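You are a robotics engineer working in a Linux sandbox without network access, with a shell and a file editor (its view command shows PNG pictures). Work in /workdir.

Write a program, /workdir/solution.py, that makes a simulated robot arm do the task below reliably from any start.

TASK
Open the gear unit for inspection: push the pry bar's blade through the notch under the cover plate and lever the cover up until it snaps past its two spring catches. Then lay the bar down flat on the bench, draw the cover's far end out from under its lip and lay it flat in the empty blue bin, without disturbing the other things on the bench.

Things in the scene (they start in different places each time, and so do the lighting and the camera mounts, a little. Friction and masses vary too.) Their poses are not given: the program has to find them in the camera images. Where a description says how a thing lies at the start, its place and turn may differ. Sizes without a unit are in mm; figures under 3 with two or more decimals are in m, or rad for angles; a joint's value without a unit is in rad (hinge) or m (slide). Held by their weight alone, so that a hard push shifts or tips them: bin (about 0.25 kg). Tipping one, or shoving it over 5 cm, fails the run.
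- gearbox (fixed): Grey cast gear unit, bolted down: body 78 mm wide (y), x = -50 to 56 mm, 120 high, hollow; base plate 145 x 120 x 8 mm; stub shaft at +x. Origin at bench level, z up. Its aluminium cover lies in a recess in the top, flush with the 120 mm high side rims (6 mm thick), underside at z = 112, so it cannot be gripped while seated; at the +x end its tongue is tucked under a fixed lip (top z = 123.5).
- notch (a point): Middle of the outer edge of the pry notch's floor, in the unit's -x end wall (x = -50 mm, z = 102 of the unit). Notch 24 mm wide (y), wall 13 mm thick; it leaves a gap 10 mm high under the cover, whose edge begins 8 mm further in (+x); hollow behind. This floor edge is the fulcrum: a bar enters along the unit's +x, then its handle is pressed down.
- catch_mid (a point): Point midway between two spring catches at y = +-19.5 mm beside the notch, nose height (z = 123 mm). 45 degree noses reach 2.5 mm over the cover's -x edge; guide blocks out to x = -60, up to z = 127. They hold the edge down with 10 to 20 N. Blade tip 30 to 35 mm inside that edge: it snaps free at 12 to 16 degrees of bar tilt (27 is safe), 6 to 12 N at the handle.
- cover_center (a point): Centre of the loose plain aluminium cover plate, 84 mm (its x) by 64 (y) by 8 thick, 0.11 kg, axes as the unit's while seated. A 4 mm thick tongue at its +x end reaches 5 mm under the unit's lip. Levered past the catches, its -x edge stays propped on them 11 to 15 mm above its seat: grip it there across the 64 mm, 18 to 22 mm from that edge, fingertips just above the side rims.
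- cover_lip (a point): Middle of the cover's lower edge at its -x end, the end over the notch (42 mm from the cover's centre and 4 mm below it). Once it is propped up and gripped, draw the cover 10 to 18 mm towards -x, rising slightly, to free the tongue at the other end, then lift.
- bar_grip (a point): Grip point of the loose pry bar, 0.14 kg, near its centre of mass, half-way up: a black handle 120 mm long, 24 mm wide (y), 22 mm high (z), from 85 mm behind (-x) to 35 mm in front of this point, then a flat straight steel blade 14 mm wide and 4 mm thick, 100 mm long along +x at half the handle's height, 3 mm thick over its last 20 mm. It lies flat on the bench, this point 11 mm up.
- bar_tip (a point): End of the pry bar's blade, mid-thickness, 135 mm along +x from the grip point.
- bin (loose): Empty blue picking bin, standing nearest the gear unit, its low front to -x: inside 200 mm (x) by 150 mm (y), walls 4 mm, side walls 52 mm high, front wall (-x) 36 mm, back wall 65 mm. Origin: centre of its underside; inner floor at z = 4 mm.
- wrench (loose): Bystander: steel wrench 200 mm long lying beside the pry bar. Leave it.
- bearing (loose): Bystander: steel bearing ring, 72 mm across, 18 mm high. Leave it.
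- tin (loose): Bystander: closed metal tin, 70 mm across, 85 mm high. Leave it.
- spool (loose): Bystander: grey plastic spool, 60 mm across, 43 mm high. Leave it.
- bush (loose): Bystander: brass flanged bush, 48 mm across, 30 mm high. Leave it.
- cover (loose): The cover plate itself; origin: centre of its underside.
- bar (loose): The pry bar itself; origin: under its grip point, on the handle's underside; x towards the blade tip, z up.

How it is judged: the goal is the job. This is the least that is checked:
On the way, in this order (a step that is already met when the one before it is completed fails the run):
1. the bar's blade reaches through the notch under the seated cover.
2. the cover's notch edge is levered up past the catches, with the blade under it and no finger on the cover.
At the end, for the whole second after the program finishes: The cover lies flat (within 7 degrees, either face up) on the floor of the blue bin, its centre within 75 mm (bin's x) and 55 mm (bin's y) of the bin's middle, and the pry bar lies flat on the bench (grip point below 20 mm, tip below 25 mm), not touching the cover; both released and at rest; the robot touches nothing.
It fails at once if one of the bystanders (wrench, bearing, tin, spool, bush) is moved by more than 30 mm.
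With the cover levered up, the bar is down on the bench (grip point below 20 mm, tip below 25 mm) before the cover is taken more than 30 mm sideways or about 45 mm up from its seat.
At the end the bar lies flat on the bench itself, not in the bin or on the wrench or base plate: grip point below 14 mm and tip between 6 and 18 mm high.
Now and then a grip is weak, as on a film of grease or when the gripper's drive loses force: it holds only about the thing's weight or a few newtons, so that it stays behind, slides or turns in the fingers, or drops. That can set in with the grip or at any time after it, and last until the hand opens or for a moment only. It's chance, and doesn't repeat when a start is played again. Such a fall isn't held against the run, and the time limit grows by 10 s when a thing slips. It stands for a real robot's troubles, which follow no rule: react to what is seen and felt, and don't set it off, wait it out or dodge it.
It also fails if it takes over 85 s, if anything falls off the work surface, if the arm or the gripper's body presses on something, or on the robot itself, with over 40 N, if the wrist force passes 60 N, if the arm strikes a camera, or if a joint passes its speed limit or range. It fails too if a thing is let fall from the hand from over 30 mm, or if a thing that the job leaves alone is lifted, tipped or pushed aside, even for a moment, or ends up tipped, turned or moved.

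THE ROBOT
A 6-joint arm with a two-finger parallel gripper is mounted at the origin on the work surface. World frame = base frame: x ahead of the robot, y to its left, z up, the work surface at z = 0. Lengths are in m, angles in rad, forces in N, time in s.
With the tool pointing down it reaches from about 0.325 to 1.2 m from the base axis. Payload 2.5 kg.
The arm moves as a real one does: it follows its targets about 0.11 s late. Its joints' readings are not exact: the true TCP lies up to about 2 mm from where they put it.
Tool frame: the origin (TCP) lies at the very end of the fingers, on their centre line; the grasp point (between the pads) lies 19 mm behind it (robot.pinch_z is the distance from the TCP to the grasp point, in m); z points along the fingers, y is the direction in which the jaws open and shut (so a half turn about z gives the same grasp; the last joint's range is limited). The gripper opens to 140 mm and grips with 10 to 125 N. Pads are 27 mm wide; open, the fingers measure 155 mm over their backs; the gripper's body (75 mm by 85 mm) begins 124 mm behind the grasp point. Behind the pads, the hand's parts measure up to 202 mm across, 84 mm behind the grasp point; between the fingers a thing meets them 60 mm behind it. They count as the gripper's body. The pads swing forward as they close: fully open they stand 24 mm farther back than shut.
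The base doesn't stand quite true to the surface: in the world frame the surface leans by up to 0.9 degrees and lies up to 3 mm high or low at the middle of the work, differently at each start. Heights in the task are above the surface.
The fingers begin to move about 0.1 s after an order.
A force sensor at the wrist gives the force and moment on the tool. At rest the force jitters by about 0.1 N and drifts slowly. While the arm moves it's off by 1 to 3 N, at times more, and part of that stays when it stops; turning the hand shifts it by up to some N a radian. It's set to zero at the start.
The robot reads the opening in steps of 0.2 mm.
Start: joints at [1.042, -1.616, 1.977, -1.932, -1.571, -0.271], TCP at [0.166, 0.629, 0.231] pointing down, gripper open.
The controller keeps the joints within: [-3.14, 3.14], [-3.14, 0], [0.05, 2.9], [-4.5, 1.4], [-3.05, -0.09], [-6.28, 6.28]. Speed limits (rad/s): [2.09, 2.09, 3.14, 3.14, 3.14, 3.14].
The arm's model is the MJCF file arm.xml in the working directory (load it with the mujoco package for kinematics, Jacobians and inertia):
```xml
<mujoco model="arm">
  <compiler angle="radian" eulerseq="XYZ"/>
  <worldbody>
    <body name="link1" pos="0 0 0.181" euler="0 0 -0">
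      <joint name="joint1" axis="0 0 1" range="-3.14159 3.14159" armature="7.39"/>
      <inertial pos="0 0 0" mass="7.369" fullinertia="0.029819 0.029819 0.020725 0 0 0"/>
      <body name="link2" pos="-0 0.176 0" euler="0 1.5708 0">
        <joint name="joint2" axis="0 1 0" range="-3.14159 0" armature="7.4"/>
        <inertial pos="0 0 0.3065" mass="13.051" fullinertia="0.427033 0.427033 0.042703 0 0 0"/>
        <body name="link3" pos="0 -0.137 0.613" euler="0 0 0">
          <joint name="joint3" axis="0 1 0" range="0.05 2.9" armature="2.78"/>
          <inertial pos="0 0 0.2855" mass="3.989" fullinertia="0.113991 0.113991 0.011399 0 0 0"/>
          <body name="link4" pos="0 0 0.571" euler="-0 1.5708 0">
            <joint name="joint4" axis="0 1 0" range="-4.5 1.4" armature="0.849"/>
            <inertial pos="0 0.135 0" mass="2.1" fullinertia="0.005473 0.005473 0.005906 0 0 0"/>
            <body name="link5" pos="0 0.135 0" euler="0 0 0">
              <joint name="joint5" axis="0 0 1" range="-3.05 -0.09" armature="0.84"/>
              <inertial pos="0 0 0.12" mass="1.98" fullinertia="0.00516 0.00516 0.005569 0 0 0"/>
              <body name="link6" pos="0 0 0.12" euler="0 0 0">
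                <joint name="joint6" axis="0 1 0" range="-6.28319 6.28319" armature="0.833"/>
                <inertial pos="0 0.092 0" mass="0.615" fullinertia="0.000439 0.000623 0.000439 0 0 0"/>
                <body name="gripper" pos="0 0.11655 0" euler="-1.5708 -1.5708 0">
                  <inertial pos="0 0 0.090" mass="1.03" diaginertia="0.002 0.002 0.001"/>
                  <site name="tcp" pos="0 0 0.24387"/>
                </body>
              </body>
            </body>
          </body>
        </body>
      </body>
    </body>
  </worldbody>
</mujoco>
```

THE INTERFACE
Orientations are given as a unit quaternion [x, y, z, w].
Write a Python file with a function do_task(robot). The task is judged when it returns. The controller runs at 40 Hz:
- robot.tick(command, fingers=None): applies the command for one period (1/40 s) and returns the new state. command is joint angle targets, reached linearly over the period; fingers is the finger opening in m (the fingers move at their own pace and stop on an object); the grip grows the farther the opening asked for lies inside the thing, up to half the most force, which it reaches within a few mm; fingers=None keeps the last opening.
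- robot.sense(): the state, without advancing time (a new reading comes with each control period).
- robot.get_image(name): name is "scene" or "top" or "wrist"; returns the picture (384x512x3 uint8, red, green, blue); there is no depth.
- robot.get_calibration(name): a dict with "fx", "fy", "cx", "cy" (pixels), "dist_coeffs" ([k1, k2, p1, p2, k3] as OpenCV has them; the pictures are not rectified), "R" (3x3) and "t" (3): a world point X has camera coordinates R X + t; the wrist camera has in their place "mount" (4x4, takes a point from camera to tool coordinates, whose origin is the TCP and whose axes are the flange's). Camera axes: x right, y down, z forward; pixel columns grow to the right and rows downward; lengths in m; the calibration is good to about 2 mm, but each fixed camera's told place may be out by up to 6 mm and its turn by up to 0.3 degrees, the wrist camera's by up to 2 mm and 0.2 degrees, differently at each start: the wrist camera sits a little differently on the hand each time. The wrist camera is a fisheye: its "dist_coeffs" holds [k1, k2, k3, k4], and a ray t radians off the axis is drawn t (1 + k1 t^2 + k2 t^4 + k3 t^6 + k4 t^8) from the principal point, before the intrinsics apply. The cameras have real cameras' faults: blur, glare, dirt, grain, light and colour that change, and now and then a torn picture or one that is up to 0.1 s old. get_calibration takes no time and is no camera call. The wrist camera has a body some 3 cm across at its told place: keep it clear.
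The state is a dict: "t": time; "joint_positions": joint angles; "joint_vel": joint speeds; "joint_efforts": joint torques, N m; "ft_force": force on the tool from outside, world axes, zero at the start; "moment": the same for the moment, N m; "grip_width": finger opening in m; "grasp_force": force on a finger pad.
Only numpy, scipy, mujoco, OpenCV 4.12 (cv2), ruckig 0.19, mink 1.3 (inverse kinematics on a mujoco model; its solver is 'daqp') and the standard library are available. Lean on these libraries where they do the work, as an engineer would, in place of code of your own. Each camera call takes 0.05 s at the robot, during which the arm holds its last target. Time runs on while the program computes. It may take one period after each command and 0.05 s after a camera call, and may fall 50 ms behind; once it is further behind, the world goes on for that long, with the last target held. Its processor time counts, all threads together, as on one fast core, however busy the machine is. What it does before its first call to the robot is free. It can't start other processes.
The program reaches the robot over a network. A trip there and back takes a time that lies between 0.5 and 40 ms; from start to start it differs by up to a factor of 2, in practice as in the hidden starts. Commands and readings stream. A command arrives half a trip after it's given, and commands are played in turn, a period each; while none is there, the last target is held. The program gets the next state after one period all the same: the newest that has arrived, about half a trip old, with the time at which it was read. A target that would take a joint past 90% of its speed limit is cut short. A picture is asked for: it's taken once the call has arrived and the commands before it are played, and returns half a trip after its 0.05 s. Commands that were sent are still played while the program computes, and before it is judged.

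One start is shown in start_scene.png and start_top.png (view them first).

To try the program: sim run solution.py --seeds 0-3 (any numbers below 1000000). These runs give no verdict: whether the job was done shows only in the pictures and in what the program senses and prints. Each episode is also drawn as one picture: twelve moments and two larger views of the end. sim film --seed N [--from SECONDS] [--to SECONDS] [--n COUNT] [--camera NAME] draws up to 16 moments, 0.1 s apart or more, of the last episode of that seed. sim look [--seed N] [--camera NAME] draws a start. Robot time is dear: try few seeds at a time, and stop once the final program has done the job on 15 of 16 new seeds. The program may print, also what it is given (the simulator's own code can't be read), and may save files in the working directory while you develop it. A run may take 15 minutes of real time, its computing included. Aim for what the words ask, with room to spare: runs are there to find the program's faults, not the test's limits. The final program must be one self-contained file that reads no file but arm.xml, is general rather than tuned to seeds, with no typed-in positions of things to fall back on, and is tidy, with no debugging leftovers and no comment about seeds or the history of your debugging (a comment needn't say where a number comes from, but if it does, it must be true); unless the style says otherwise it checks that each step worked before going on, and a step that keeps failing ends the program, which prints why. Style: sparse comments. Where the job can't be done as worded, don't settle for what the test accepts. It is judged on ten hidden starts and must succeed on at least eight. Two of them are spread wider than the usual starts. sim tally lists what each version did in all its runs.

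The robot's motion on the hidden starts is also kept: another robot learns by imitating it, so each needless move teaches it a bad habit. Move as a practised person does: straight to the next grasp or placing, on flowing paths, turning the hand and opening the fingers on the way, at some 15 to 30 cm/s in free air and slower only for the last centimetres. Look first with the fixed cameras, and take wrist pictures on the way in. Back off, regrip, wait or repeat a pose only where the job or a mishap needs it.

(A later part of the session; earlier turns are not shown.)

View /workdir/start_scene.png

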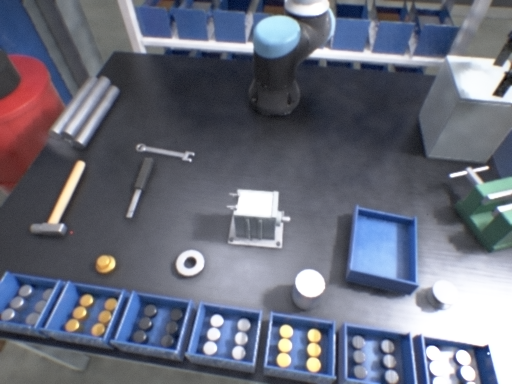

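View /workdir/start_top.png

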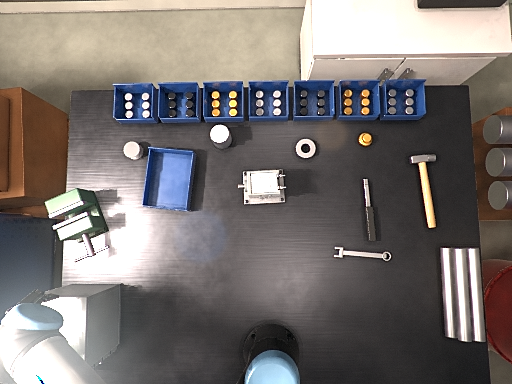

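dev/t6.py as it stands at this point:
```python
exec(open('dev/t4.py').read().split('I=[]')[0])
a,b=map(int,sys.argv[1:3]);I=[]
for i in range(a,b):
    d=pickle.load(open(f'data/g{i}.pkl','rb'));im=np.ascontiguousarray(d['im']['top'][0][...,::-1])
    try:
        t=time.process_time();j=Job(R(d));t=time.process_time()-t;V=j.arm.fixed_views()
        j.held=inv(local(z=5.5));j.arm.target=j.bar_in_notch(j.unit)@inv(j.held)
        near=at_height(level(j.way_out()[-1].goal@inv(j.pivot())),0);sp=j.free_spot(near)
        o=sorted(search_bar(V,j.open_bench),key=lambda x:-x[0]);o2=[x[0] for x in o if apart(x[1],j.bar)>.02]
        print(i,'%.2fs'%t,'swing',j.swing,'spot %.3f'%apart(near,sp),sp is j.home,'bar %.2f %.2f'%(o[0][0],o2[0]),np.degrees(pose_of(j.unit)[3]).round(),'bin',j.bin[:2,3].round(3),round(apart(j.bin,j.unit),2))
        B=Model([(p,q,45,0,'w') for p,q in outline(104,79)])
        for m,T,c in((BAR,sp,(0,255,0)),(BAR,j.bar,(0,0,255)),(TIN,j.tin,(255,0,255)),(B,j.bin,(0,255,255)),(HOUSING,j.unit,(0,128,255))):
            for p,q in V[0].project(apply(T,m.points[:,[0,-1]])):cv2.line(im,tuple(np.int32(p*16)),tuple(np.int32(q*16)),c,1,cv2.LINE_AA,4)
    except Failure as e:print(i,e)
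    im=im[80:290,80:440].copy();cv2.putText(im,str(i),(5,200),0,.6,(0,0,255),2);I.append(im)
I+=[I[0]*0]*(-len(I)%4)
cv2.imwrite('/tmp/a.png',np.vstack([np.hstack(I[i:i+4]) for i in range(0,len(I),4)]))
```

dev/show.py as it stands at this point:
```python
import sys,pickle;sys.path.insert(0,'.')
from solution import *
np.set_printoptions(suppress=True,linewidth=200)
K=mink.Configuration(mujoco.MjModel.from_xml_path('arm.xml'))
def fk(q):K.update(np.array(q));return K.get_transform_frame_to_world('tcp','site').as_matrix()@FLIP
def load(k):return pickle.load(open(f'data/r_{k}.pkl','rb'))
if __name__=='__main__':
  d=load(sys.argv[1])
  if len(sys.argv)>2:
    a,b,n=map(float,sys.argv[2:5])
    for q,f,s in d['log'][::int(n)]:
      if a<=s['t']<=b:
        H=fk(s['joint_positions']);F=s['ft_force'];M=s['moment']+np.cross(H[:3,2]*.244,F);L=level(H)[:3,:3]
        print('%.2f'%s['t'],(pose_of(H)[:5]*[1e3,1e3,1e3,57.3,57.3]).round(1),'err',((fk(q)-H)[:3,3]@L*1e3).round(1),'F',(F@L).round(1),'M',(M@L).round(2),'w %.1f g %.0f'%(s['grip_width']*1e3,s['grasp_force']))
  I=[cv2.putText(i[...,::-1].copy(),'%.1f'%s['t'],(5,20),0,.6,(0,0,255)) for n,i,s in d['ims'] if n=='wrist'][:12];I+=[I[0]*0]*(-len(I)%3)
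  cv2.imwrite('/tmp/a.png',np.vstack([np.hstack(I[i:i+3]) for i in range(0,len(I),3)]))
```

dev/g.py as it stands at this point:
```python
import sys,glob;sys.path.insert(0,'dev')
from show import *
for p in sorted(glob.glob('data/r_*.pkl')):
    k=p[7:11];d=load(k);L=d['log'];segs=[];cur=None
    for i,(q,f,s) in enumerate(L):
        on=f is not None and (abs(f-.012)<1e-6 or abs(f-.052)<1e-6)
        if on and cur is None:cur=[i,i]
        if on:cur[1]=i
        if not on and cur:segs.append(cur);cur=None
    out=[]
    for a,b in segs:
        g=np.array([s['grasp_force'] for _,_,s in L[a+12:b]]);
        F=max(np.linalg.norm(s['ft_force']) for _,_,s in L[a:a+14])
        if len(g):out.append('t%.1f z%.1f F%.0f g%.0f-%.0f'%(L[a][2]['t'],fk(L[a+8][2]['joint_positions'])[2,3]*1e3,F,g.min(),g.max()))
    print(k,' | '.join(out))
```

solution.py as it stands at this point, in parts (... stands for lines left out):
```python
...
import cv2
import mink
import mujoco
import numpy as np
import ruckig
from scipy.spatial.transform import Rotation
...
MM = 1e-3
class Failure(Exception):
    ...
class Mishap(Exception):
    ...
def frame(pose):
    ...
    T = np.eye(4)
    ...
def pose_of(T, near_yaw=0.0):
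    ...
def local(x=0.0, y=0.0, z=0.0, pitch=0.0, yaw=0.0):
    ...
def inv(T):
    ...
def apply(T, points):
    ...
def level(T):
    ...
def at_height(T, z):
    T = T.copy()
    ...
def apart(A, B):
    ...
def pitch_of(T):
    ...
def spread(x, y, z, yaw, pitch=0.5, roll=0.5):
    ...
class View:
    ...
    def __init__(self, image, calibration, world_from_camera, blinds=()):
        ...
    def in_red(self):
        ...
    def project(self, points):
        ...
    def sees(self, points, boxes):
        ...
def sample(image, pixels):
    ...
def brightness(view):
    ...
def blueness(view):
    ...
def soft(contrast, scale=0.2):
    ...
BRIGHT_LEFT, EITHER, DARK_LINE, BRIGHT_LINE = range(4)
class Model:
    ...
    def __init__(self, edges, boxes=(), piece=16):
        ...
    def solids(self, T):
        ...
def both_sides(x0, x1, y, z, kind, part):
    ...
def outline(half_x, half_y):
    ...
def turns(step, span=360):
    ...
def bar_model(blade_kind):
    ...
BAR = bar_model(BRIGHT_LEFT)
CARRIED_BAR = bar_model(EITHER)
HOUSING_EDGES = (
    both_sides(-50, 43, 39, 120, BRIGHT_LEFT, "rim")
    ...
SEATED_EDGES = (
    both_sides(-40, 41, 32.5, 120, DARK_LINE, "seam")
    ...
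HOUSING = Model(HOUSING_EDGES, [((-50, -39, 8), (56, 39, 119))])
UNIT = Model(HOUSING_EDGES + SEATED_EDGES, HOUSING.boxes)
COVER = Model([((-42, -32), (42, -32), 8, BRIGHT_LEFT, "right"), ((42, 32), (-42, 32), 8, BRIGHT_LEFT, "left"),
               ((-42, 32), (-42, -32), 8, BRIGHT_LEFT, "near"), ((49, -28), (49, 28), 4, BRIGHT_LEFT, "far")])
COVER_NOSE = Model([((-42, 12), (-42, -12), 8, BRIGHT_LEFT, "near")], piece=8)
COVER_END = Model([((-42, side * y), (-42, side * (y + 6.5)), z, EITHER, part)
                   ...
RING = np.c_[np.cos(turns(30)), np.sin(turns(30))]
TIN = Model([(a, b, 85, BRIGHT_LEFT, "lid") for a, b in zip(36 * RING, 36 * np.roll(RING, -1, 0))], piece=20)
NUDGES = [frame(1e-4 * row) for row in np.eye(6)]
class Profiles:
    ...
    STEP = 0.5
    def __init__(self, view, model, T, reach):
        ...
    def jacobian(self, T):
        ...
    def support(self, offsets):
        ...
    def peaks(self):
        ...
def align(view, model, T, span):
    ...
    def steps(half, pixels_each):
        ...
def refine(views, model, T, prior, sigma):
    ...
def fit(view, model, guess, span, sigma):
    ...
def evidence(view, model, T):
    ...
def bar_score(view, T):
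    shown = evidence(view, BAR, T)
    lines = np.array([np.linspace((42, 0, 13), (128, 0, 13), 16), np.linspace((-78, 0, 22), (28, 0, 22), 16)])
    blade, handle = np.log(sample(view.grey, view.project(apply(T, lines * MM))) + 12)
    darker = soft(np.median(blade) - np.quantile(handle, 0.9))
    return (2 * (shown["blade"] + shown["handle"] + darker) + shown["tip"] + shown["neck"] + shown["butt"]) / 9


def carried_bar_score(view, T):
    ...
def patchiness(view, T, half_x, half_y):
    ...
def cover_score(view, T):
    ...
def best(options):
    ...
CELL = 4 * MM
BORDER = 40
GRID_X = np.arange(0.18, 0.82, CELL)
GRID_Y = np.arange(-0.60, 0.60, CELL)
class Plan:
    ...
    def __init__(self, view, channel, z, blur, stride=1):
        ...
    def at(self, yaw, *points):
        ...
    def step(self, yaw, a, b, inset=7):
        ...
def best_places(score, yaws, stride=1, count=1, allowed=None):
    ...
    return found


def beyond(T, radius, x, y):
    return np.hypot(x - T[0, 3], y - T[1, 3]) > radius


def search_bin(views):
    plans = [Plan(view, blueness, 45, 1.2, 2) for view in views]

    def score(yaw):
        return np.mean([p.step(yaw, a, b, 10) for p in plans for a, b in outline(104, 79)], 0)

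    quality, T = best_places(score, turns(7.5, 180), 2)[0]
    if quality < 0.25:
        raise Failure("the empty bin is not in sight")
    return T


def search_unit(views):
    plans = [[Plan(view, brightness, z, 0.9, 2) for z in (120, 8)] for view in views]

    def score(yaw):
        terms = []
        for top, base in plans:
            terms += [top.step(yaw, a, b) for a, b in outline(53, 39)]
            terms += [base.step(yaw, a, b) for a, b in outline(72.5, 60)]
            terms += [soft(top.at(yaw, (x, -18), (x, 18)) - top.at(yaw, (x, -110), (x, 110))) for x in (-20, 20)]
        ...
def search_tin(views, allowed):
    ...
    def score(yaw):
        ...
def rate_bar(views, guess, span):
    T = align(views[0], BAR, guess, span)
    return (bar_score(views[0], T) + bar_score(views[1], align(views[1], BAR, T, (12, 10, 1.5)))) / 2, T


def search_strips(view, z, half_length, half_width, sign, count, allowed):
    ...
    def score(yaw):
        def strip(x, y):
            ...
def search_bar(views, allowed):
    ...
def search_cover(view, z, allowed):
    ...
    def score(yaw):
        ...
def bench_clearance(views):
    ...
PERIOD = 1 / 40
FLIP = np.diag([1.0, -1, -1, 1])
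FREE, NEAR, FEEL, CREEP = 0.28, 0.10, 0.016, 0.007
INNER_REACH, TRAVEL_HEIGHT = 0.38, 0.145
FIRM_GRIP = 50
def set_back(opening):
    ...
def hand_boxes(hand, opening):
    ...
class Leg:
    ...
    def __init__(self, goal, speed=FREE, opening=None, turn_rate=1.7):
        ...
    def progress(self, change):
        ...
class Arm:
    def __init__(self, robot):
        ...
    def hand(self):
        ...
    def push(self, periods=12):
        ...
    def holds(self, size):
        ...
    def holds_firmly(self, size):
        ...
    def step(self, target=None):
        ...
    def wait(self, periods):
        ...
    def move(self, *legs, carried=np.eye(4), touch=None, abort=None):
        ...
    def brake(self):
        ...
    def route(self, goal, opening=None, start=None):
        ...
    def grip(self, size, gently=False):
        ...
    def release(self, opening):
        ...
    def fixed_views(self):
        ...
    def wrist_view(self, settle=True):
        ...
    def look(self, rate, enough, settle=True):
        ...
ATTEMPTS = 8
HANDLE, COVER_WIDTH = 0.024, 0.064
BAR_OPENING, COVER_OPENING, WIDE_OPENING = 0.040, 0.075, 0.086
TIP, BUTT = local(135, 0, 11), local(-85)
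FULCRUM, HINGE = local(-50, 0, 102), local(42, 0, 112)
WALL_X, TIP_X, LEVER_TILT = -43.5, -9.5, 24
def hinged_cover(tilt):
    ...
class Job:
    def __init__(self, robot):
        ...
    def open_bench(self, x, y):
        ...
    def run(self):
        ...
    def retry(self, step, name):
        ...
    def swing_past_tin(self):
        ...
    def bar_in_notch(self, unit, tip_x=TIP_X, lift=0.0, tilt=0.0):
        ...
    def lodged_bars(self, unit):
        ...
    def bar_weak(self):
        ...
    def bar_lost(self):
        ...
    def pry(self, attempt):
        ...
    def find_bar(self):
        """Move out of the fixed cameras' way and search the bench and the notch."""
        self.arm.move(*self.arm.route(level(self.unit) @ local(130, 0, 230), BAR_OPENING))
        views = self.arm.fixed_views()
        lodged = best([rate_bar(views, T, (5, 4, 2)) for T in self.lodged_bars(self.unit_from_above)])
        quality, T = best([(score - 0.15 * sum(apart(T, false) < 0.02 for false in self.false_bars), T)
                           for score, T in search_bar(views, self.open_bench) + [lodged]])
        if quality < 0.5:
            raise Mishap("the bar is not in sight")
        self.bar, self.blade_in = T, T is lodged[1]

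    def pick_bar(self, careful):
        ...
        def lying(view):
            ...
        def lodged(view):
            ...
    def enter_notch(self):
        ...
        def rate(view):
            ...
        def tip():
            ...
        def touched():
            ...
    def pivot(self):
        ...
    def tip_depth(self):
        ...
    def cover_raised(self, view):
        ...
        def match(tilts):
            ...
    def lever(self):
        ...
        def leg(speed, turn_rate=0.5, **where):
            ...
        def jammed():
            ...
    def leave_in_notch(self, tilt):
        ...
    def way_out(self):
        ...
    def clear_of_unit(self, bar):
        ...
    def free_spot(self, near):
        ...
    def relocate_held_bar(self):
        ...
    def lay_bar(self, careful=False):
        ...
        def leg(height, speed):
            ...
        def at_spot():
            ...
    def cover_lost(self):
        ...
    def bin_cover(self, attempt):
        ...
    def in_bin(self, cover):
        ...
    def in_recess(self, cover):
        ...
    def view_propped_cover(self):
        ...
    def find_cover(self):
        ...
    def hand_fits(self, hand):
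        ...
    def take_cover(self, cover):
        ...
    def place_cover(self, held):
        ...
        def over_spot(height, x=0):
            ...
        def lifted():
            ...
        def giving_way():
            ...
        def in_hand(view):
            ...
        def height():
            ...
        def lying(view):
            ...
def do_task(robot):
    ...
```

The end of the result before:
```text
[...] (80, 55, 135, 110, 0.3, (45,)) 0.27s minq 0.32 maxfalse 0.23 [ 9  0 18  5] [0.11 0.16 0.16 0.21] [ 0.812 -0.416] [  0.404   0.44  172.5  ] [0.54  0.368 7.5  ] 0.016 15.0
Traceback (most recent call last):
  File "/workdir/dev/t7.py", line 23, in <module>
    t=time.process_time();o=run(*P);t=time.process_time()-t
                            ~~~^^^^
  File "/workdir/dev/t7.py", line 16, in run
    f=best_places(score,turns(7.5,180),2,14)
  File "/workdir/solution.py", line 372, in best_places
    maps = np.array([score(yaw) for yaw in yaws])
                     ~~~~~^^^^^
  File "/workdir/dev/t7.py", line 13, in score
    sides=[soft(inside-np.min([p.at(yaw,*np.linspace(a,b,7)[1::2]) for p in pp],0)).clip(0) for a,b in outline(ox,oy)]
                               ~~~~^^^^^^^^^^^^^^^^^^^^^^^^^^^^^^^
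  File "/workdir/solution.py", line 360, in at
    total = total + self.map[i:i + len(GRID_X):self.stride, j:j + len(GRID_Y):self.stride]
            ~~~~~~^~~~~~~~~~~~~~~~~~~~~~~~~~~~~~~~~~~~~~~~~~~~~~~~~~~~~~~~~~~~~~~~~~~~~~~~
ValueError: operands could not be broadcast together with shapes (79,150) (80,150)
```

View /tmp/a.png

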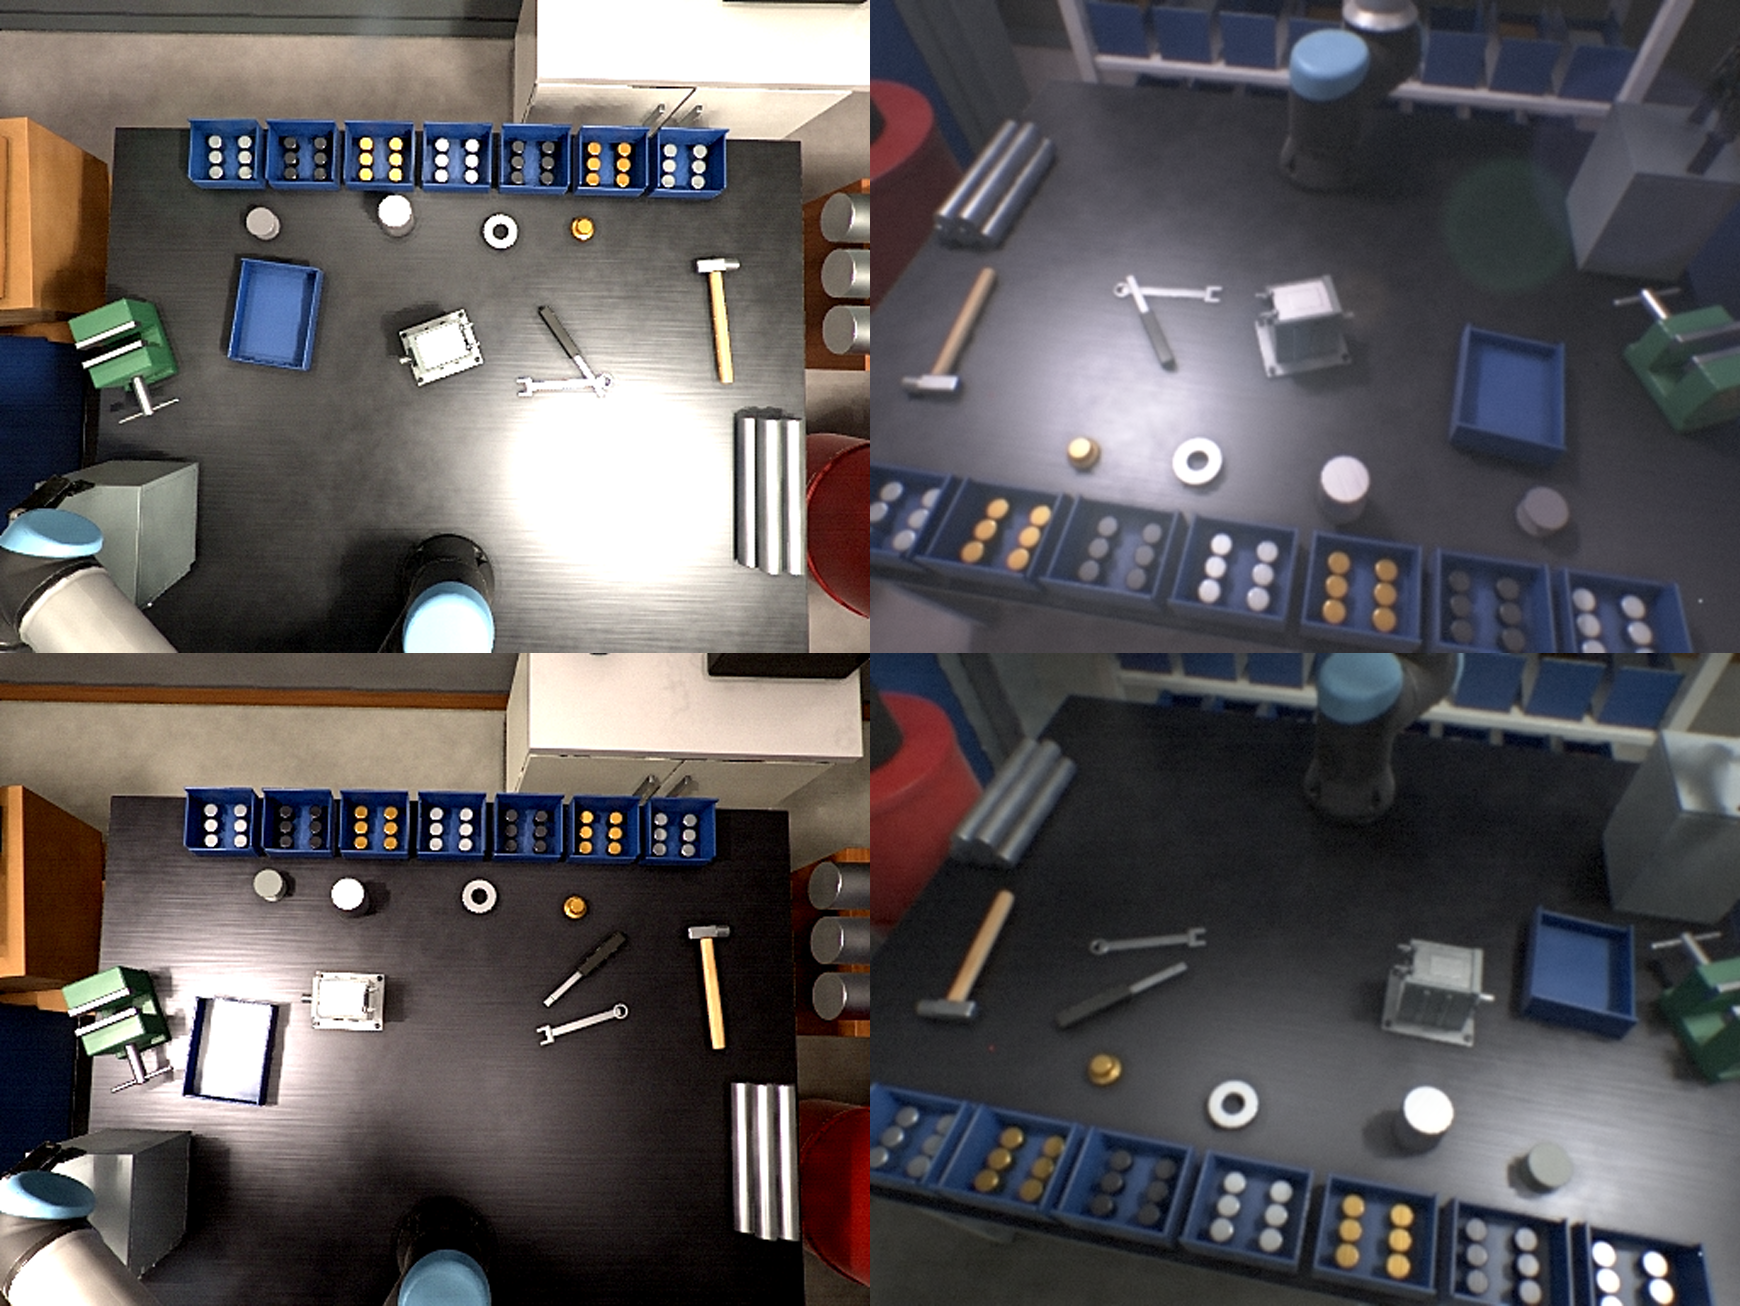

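```bash
cd /workdir && python - <<'E'
s=open('solution.py').read()
def rep(a,b):
    global s
    assert s.count(a)==1,(s.count(a),a)
    s=s.replace(a,b)
rep('''def search_bin(views):
    plans = [Plan(view, blueness, 45, 1.2, 2) for view in views]

    def score(yaw):
        return np.mean([p.step(yaw, a, b, 10) for p in plans for a, b in outline(104, 79)], 0)

    quality, T = best_places(score, turns(7.5, 180), 2)[0]
    if quality < 0.25:
''','''def search_bin(views):
    """Unlike the full bins, the empty one is blue all over and stands free on every side."""
    plans = [Plan(view, blueness, 45, 1.2, 2) for view in views]

    def score(yaw):
        terms = []
        for plan in plans:
            inside = np.min([plan.at(yaw, (x, y)) for x in range(-80, 81, 40) for y in (-55, 0, 55)], 0)
            sides = [soft(inside - plan.at(yaw, *np.linspace(a, b, 7)[1::2])).clip(0) for a, b in outline(135, 110)]
            walls = [plan.step(yaw, a, b, 10) for a, b in outline(104, 79)]
            terms += [np.mean(sides, 0), np.min(sides, 0), np.mean(walls, 0)]
        return np.mean(terms, 0)

    quality, T = best_places(score, turns(7.5, 180), 2)[0]
    if quality < 0.23:
''')
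rep('''    return (2 * (shown["blade"] + shown["handle"] + darker) + shown["tip"] + shown["neck"] + shown["butt"]) / 9
''','''    main, ends = [shown["blade"], shown["handle"], darker], [shown["tip"], shown["neck"], shown["butt"]]
    return (2 * np.mean(main) + np.min(main) + np.mean(ends)) / 4
''')
rep('''    T = align(views[0], BAR, guess, span)
    return (bar_score(views[0], T) + bar_score(views[1], align(views[1], BAR, T, (12, 10, 1.5)))) / 2, T
''','''    top, scene = views
    T = align(top, BAR, guess, span)
    beside = np.array([np.linspace((-80, y, 0), (30, y, 0), 12) for y in (-30, 30)])
    clutter = min(np.log(sample(top.grey, top.project(apply(T, beside * MM))) + 12).std(), 0.5)
    return (bar_score(top, T) + bar_score(scene, align(scene, BAR, T, (12, 10, 1.5)))) / 2 - 0.25 * clutter, T
''')
rep('''    if quality < 0.5:
            raise Mishap("the bar is not in sight")''','''    if quality < 0.45:
            raise Mishap("the bar is not in sight")''')
open('solution.py','w').write(s)
E
python dev/t6.py 0 28 | cut -d' ' -f1-11 | tr '\n' ';'; cp /tmp/a.png /tmp/b.png; echo; python dev/t6.py 28 56 | cut -d' ' -f1-11| tr '\n' ';'
cat > dev/t11.py <<'E'
import sys,glob;sys.path.insert(0,'dev')
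from show import *
exec(open('dev/t4.py').read().split('I=[]')[0])
for p in sorted(glob.glob('data/r_*.pkl')):
    d=load(p[7:11]);ims={n:[i for m,i,s in d['ims'] if m==n][:3] for n in('top','scene')}
    j=Job(R(dict(s=d['log'][0][2],cal=d['cal'],im=ims)));n,im,s=[x for x in d['ims'] if x[0]=='wrist'][0]
    H=fk(s['joint_positions']);v=View(im,d['cal']['wrist'],H@FLIP@d['cal']['wrist']['mount'],hand_boxes(H,s['grip_width']))
    T=fit(v,BAR,level(j.bar),(16,14,5),spread(15,15,3,5,.4,.1));out=[p[7:11],round(bar_score(v,T),2)]
    k=[i for i,x in enumerate(d['ims']) if x[0]=='top'][3::3]
    for i in k:
        V=Arm(R(dict(s=s,cal=d['cal'],im={'top':[x[1] for x in d['ims'][i:i+3]],'scene':[x[1] for x in d['ims'][i+3:i+6]]}))).fixed_views()
        l=best([rate_bar(V,T,(5,4,2)) for T in j.lodged_bars(j.unit)]);o=sorted(search_bar(V,j.open_bench),key=lambda x:-x[0])
        out+=['lodged %.2f'%l[0],[(round(q,2),T[:2,3].round(2).tolist()) for q,T in o[:4]],l[1][:2,3].round(2)]
    print(*out)
E
echo; python dev/t11.py
```

View /tmp/a.png

View /tmp/b.png

```text
0 1.86s swing 0 spot 0.022 False bar 0.75 0.51 69.0;1 1.96s swing 0 spot 0.151 False bar 0.74 0.51 94.0;2 1.65s swing 0 spot 0.036 False bar 0.75 0.47 72.0;3 2.01s swing -19 spot 0.042 False bar 0.65 0.43 109.0;4 2.01s swing 0 spot 0.089 False bar 0.76 0.52 72.0;5 1.90s swing 0 spot 0.140 False bar 0.72 0.52 81.0;6 1.87s swing 0 spot 0.042 False bar 0.72 0.51 85.0;7 2.38s swing 0 spot 0.022 False bar 0.69 0.52 102.0;8 2.52s swing 0 spot 0.020 False bar 0.69 0.59 78.0;9 2.41s swing 0 spot 0.000 False bar 0.65 0.52 102.0;10 2.30s swing 0 spot 0.078 False bar 0.68 0.55 76.0;11 1.88s swing 0 spot 0.022 False bar 0.74 0.51 75.0;12 1.58s swing 0 spot 0.032 False bar 0.67 0.41 70.0;13 1.36s swing -18 spot 0.058 False bar 0.68 0.56 106.0;14 1.35s swing 0 spot 0.050 False bar 0.69 0.50 80.0;15 1.71s swing 0 spot 0.020 False bar 0.71 0.54 71.0;16 2.07s swing 0 spot 0.020 False bar 0.63 0.49 84.0;17 1.70s swing 0 spot 0.000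 False bar 0.67 0.51 72.0;18 1.47s swing 0 spot 0.098 False bar 0.68 0.50 85.0;19 1.52s swing 0 spot 0.020 False bar 0.64 0.53 72.0;20 2.27s swing 0 spot 0.045 False bar 0.74 0.53 91.0;21 1.57s swing 0 spot 0.036 False bar 0.67 0.50 73.0;22 2.00s swing 0 spot 0.040 False bar 0.70 0.50 74.0;23 1.68s swing 0 spot 0.036 False bar 0.70 0.53 97.0;24 1.74s swing 0 spot 0.050 False bar 0.79 0.53 89.0;25 1.91s swing 0 spot 0.036 False bar 0.69 0.55 98.0;26 1.52s swing 0 spot 0.141 True bar 0.74 0.51 94.0;27 1.37s swing 0 spot 0.020 False bar 0.71 0.55 76.0;
28 1.77s swing 22 spot 0.190 False bar 0.59 0.45 79.0;29 2.05s swing 0 spot 0.036 False bar 0.71 0.54 78.0;30 1.51s swing 0 spot 0.042 False bar 0.69 0.52 77.0;31 1.58s swing 0 spot 0.020 False bar 0.66 0.51 93.0;32 2.23s swing 0 spot 0.036 False bar 0.72 0.56 83.0;33 1.53s swing 0 spot 0.020 False bar 0.75 0.52 95.0;34 1.76s swing 0 spot 0.020 False bar 0.71 0.51 69.0;35 1.76s swing 0 spot 0.020 False bar 0.70 0.47 92.0;36 1.52s swing 0 spot 0.141 False bar 0.64 0.55 97.0;37 1.50s swing 0 spot 0.000 False bar 0.77 0.53 102.0;38 1.30s swing 0 spot 0.022 False bar 0.61 0.47 108.0;39 1.37s swing 0 spot 0.020 False bar 0.66 0.53 86.0;40 1.51s swing 0 spot 0.071 False bar 0.69 0.50 105.0;41 1.27s swing 0 spot 0.050 False bar 0.74 0.57 94.0;42 1.14s swing 0 spot 0.104 False bar 0.67 0.46 96.0;43 1.49s swing 0 spot 0.173 False bar 0.72 0.47 97.0;44 2.24s swing 0 spot 0.071 False bar 0.58 0.48 111.0;45 2.04s swing 0 spot 0.028 False bar 0.71 0.56 108.0;46 2.16s swing 0 spot 0.045 False bar 0.73 0.57 97.0;47 2.28s swing 0 spot 0.184 False bar 0.74 0.62 82.0;48 1.80s swing 0 spot 0.092 False bar 0.69 0.63 106.0;49 1.99s swing 0 spot 0.022 False bar 0.68 0.48 73.0;50 1.86s swing 0 spot 0.032 False bar 0.66 0.52 78.0;51 2.24s swing 0 spot 0.165 False bar 0.73 0.53 105.0;52 1.50s swing 0 spot 0.020 False bar 0.72 0.54 85.0;53 1.78s swing 0 spot 0.020 False bar 0.63 0.52 81.0;54 1.46s swing 0 spot 0.041 False bar 0.70 0.50 82.0;55 1.39s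 swing 0 spot 0.000 False bar 0.67 0.50 112.0;
0017 0.73
00d8 0.76
03cc 0.55
07cf 0.74
26e0 0.71
27c2 0.76
396b 0.76
4141 0.68 lodged 0.60 [(np.float32(0.51), [0.39, -0.58]), (np.float32(0.5), [0.6, -0.46]), (np.float64(0.48), [0.68, -0.65]), (np.float32(0.44), [0.54, -0.53])] [ 0.67 -0.06]
430d 0.72 lodged 0.09 [(np.float32(0.69), [0.59, -0.19]), (np.float32(0.69), [0.59, -0.2]), (np.float32(0.68), [0.59, -0.19]), (np.float32(0.5), [0.6, -0.24])] [ 0.56 -0.11]
5707 0.76
5aa7 0.79
6bf5 0.74
899e 0.39
952d 0.73
a945 0.71
c5a9 0.72
```

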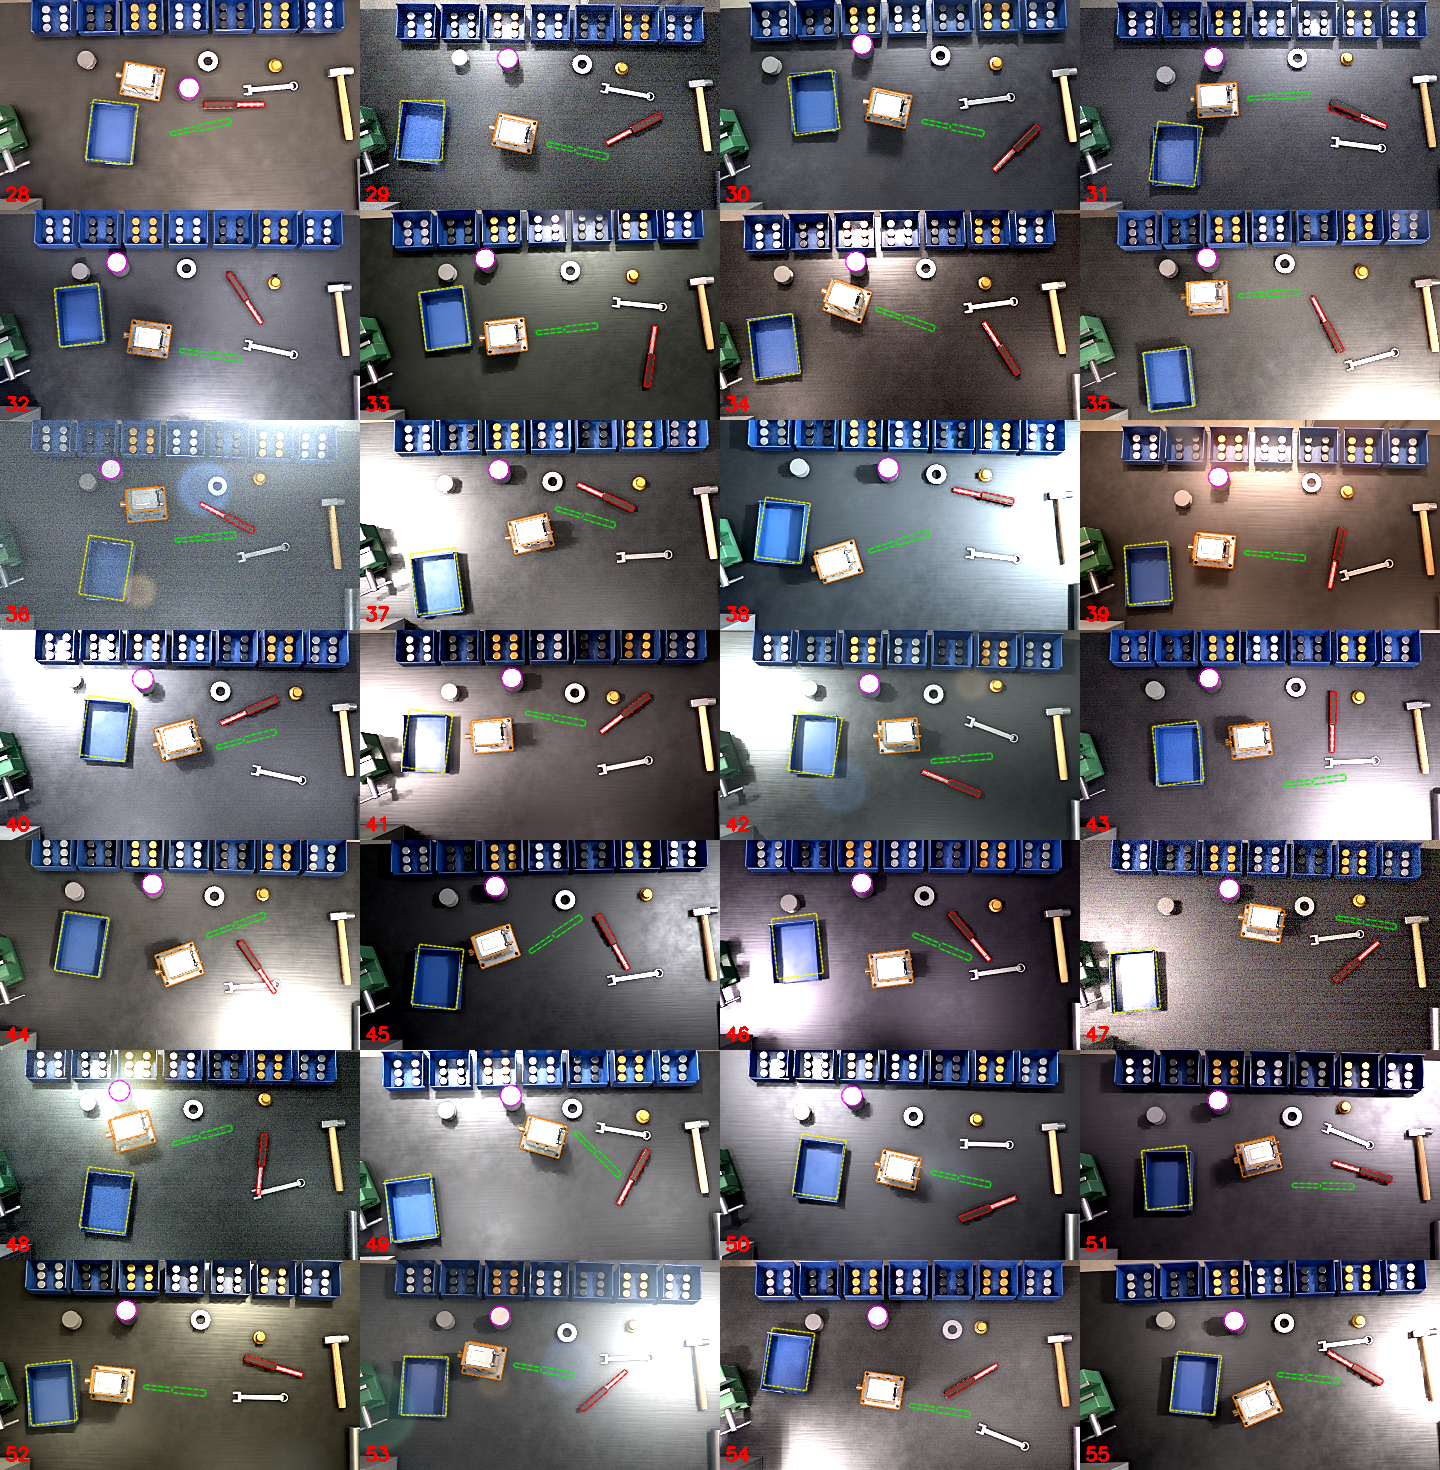

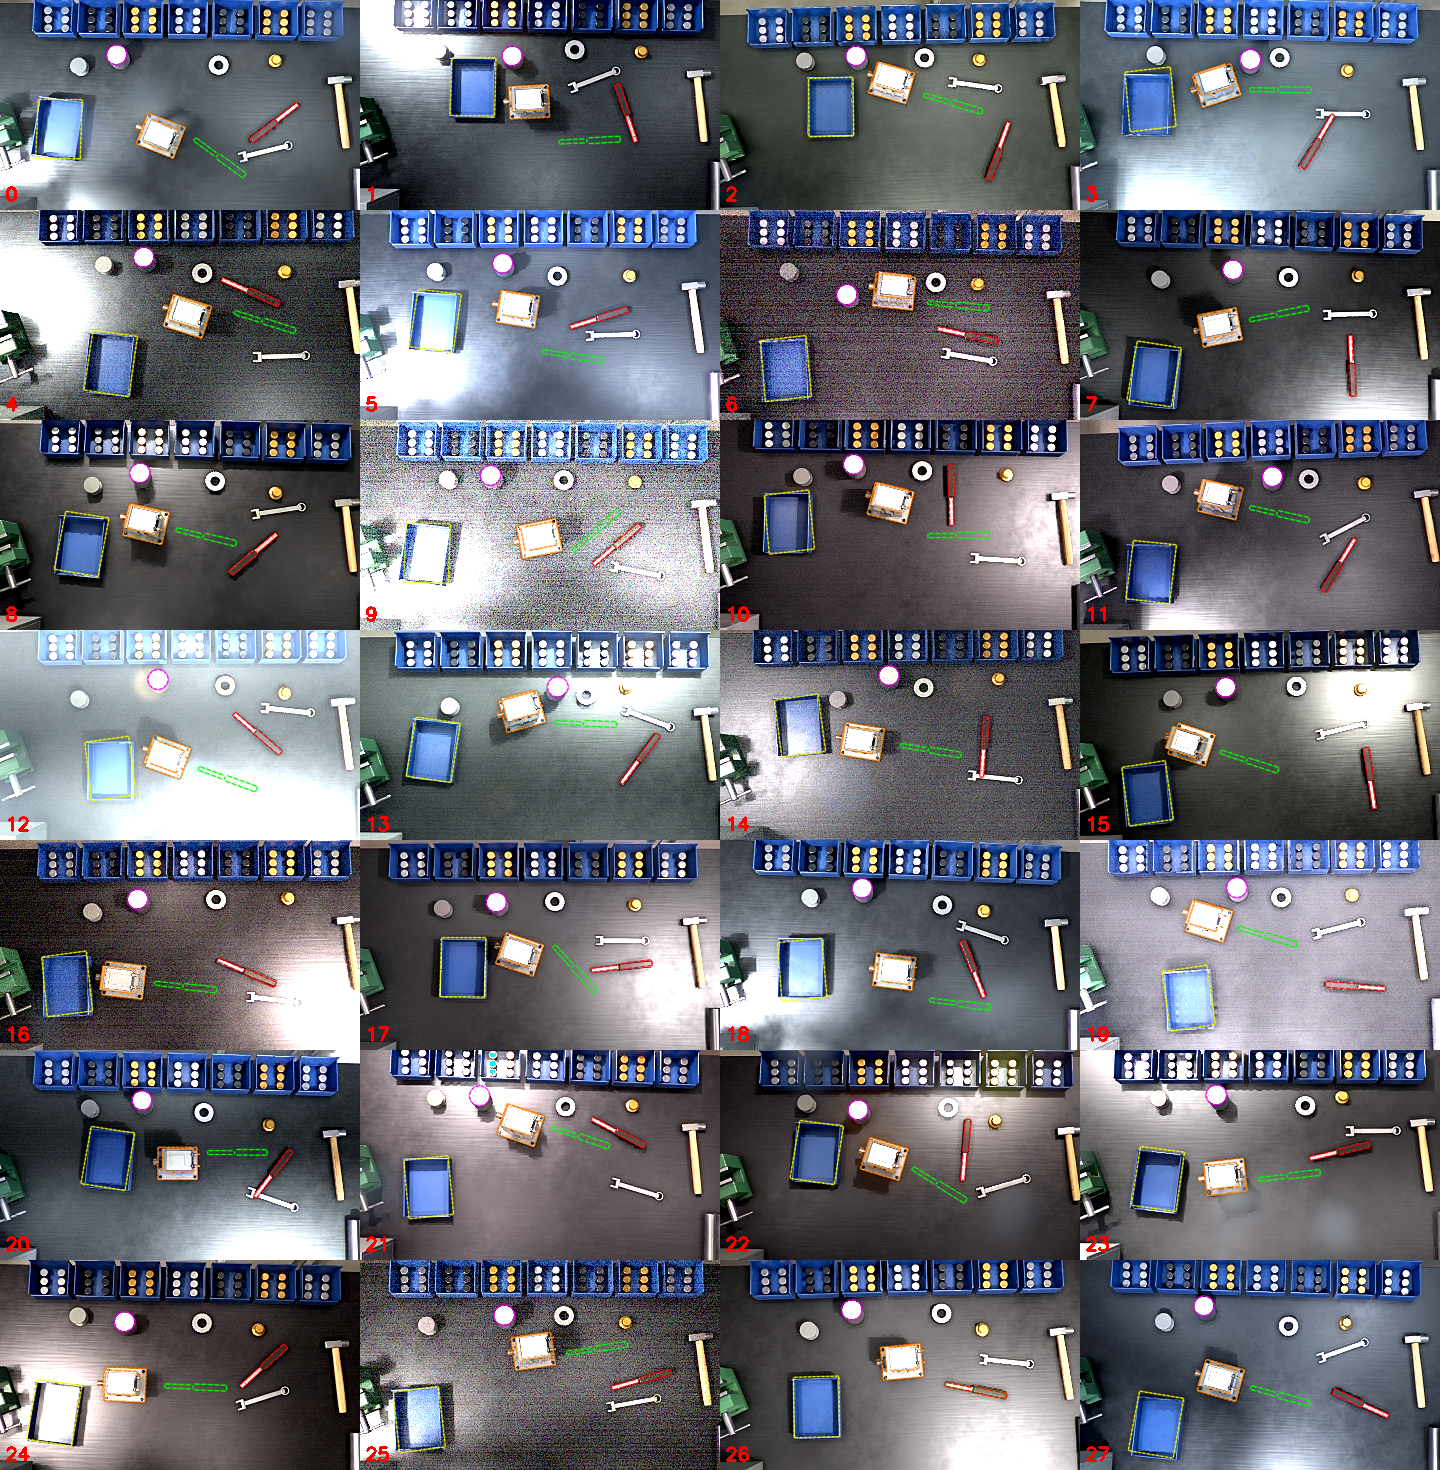

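```bash
cd /workdir && cat > dev/t12.py <<'E'
import sys,glob;sys.path.insert(0,'dev')
from show import *
exec(open('dev/t4.py').read().split('I=[]')[0]);I=[]
for k in('899e','03cc'):
    d=load(k);ims={n:[i for m,i,s in d['ims'] if m==n][:3] for n in('top','scene')}
    j=Job(R(dict(s=d['log'][0][2],cal=d['cal'],im=ims)));n,im,s=[x for x in d['ims'] if x[0]=='wrist'][0]
    H=fk(s['joint_positions']);v=View(im,d['cal']['wrist'],H@FLIP@d['cal']['wrist']['mount'],hand_boxes(H,s['grip_width']))
    T=fit(v,BAR,level(j.bar),(16,14,5),spread(15,15,3,5,.4,.1));print(bar_score(v,T),evidence(v,BAR,T),pose_of(inv(j.bar)@T)*[1e3,1e3,1e3,57,57,57])
    im=cv2.resize(im[...,::-1],None,fx=2,fy=2);raw=im.copy()
    for p,q in v.project(apply(T,BAR.points[:,[0,-1]]))*2+.5:cv2.line(im,tuple(np.int32(p*16)),tuple(np.int32(q*16)),(0,0,255),1,cv2.LINE_AA,4)
    I+=[raw[:600,300:700],im[:600,300:700]]
cv2.imwrite('/tmp/a.png',np.hstack(I))
E
python dev/t12.py
```

View /tmp/a.png

```text
0.39412928 {np.str_('blade'): np.float32(0.713747), np.str_('butt'): np.float32(0.014322329), np.str_('handle'): np.float32(0.6808702), np.str_('neck'): np.float32(0.7770711), np.str_('tip'): np.float32(0.7477659)} [-1.62847081 -0.26983977  3.76784461 -1.5905475   0.02151918  0.0003517 ]
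0.5495012 {np.str_('blade'): np.float32(0.70711017), np.str_('butt'): np.float32(0.39328223), np.str_('handle'): np.float32(0.5495679), np.str_('neck'): np.float32(0.6584907), np.str_('tip'): np.float32(0.019014606)} [-8.73136564 -0.39994984  0.9537016  -0.23807971 -0.01695363  0.00146003]
```

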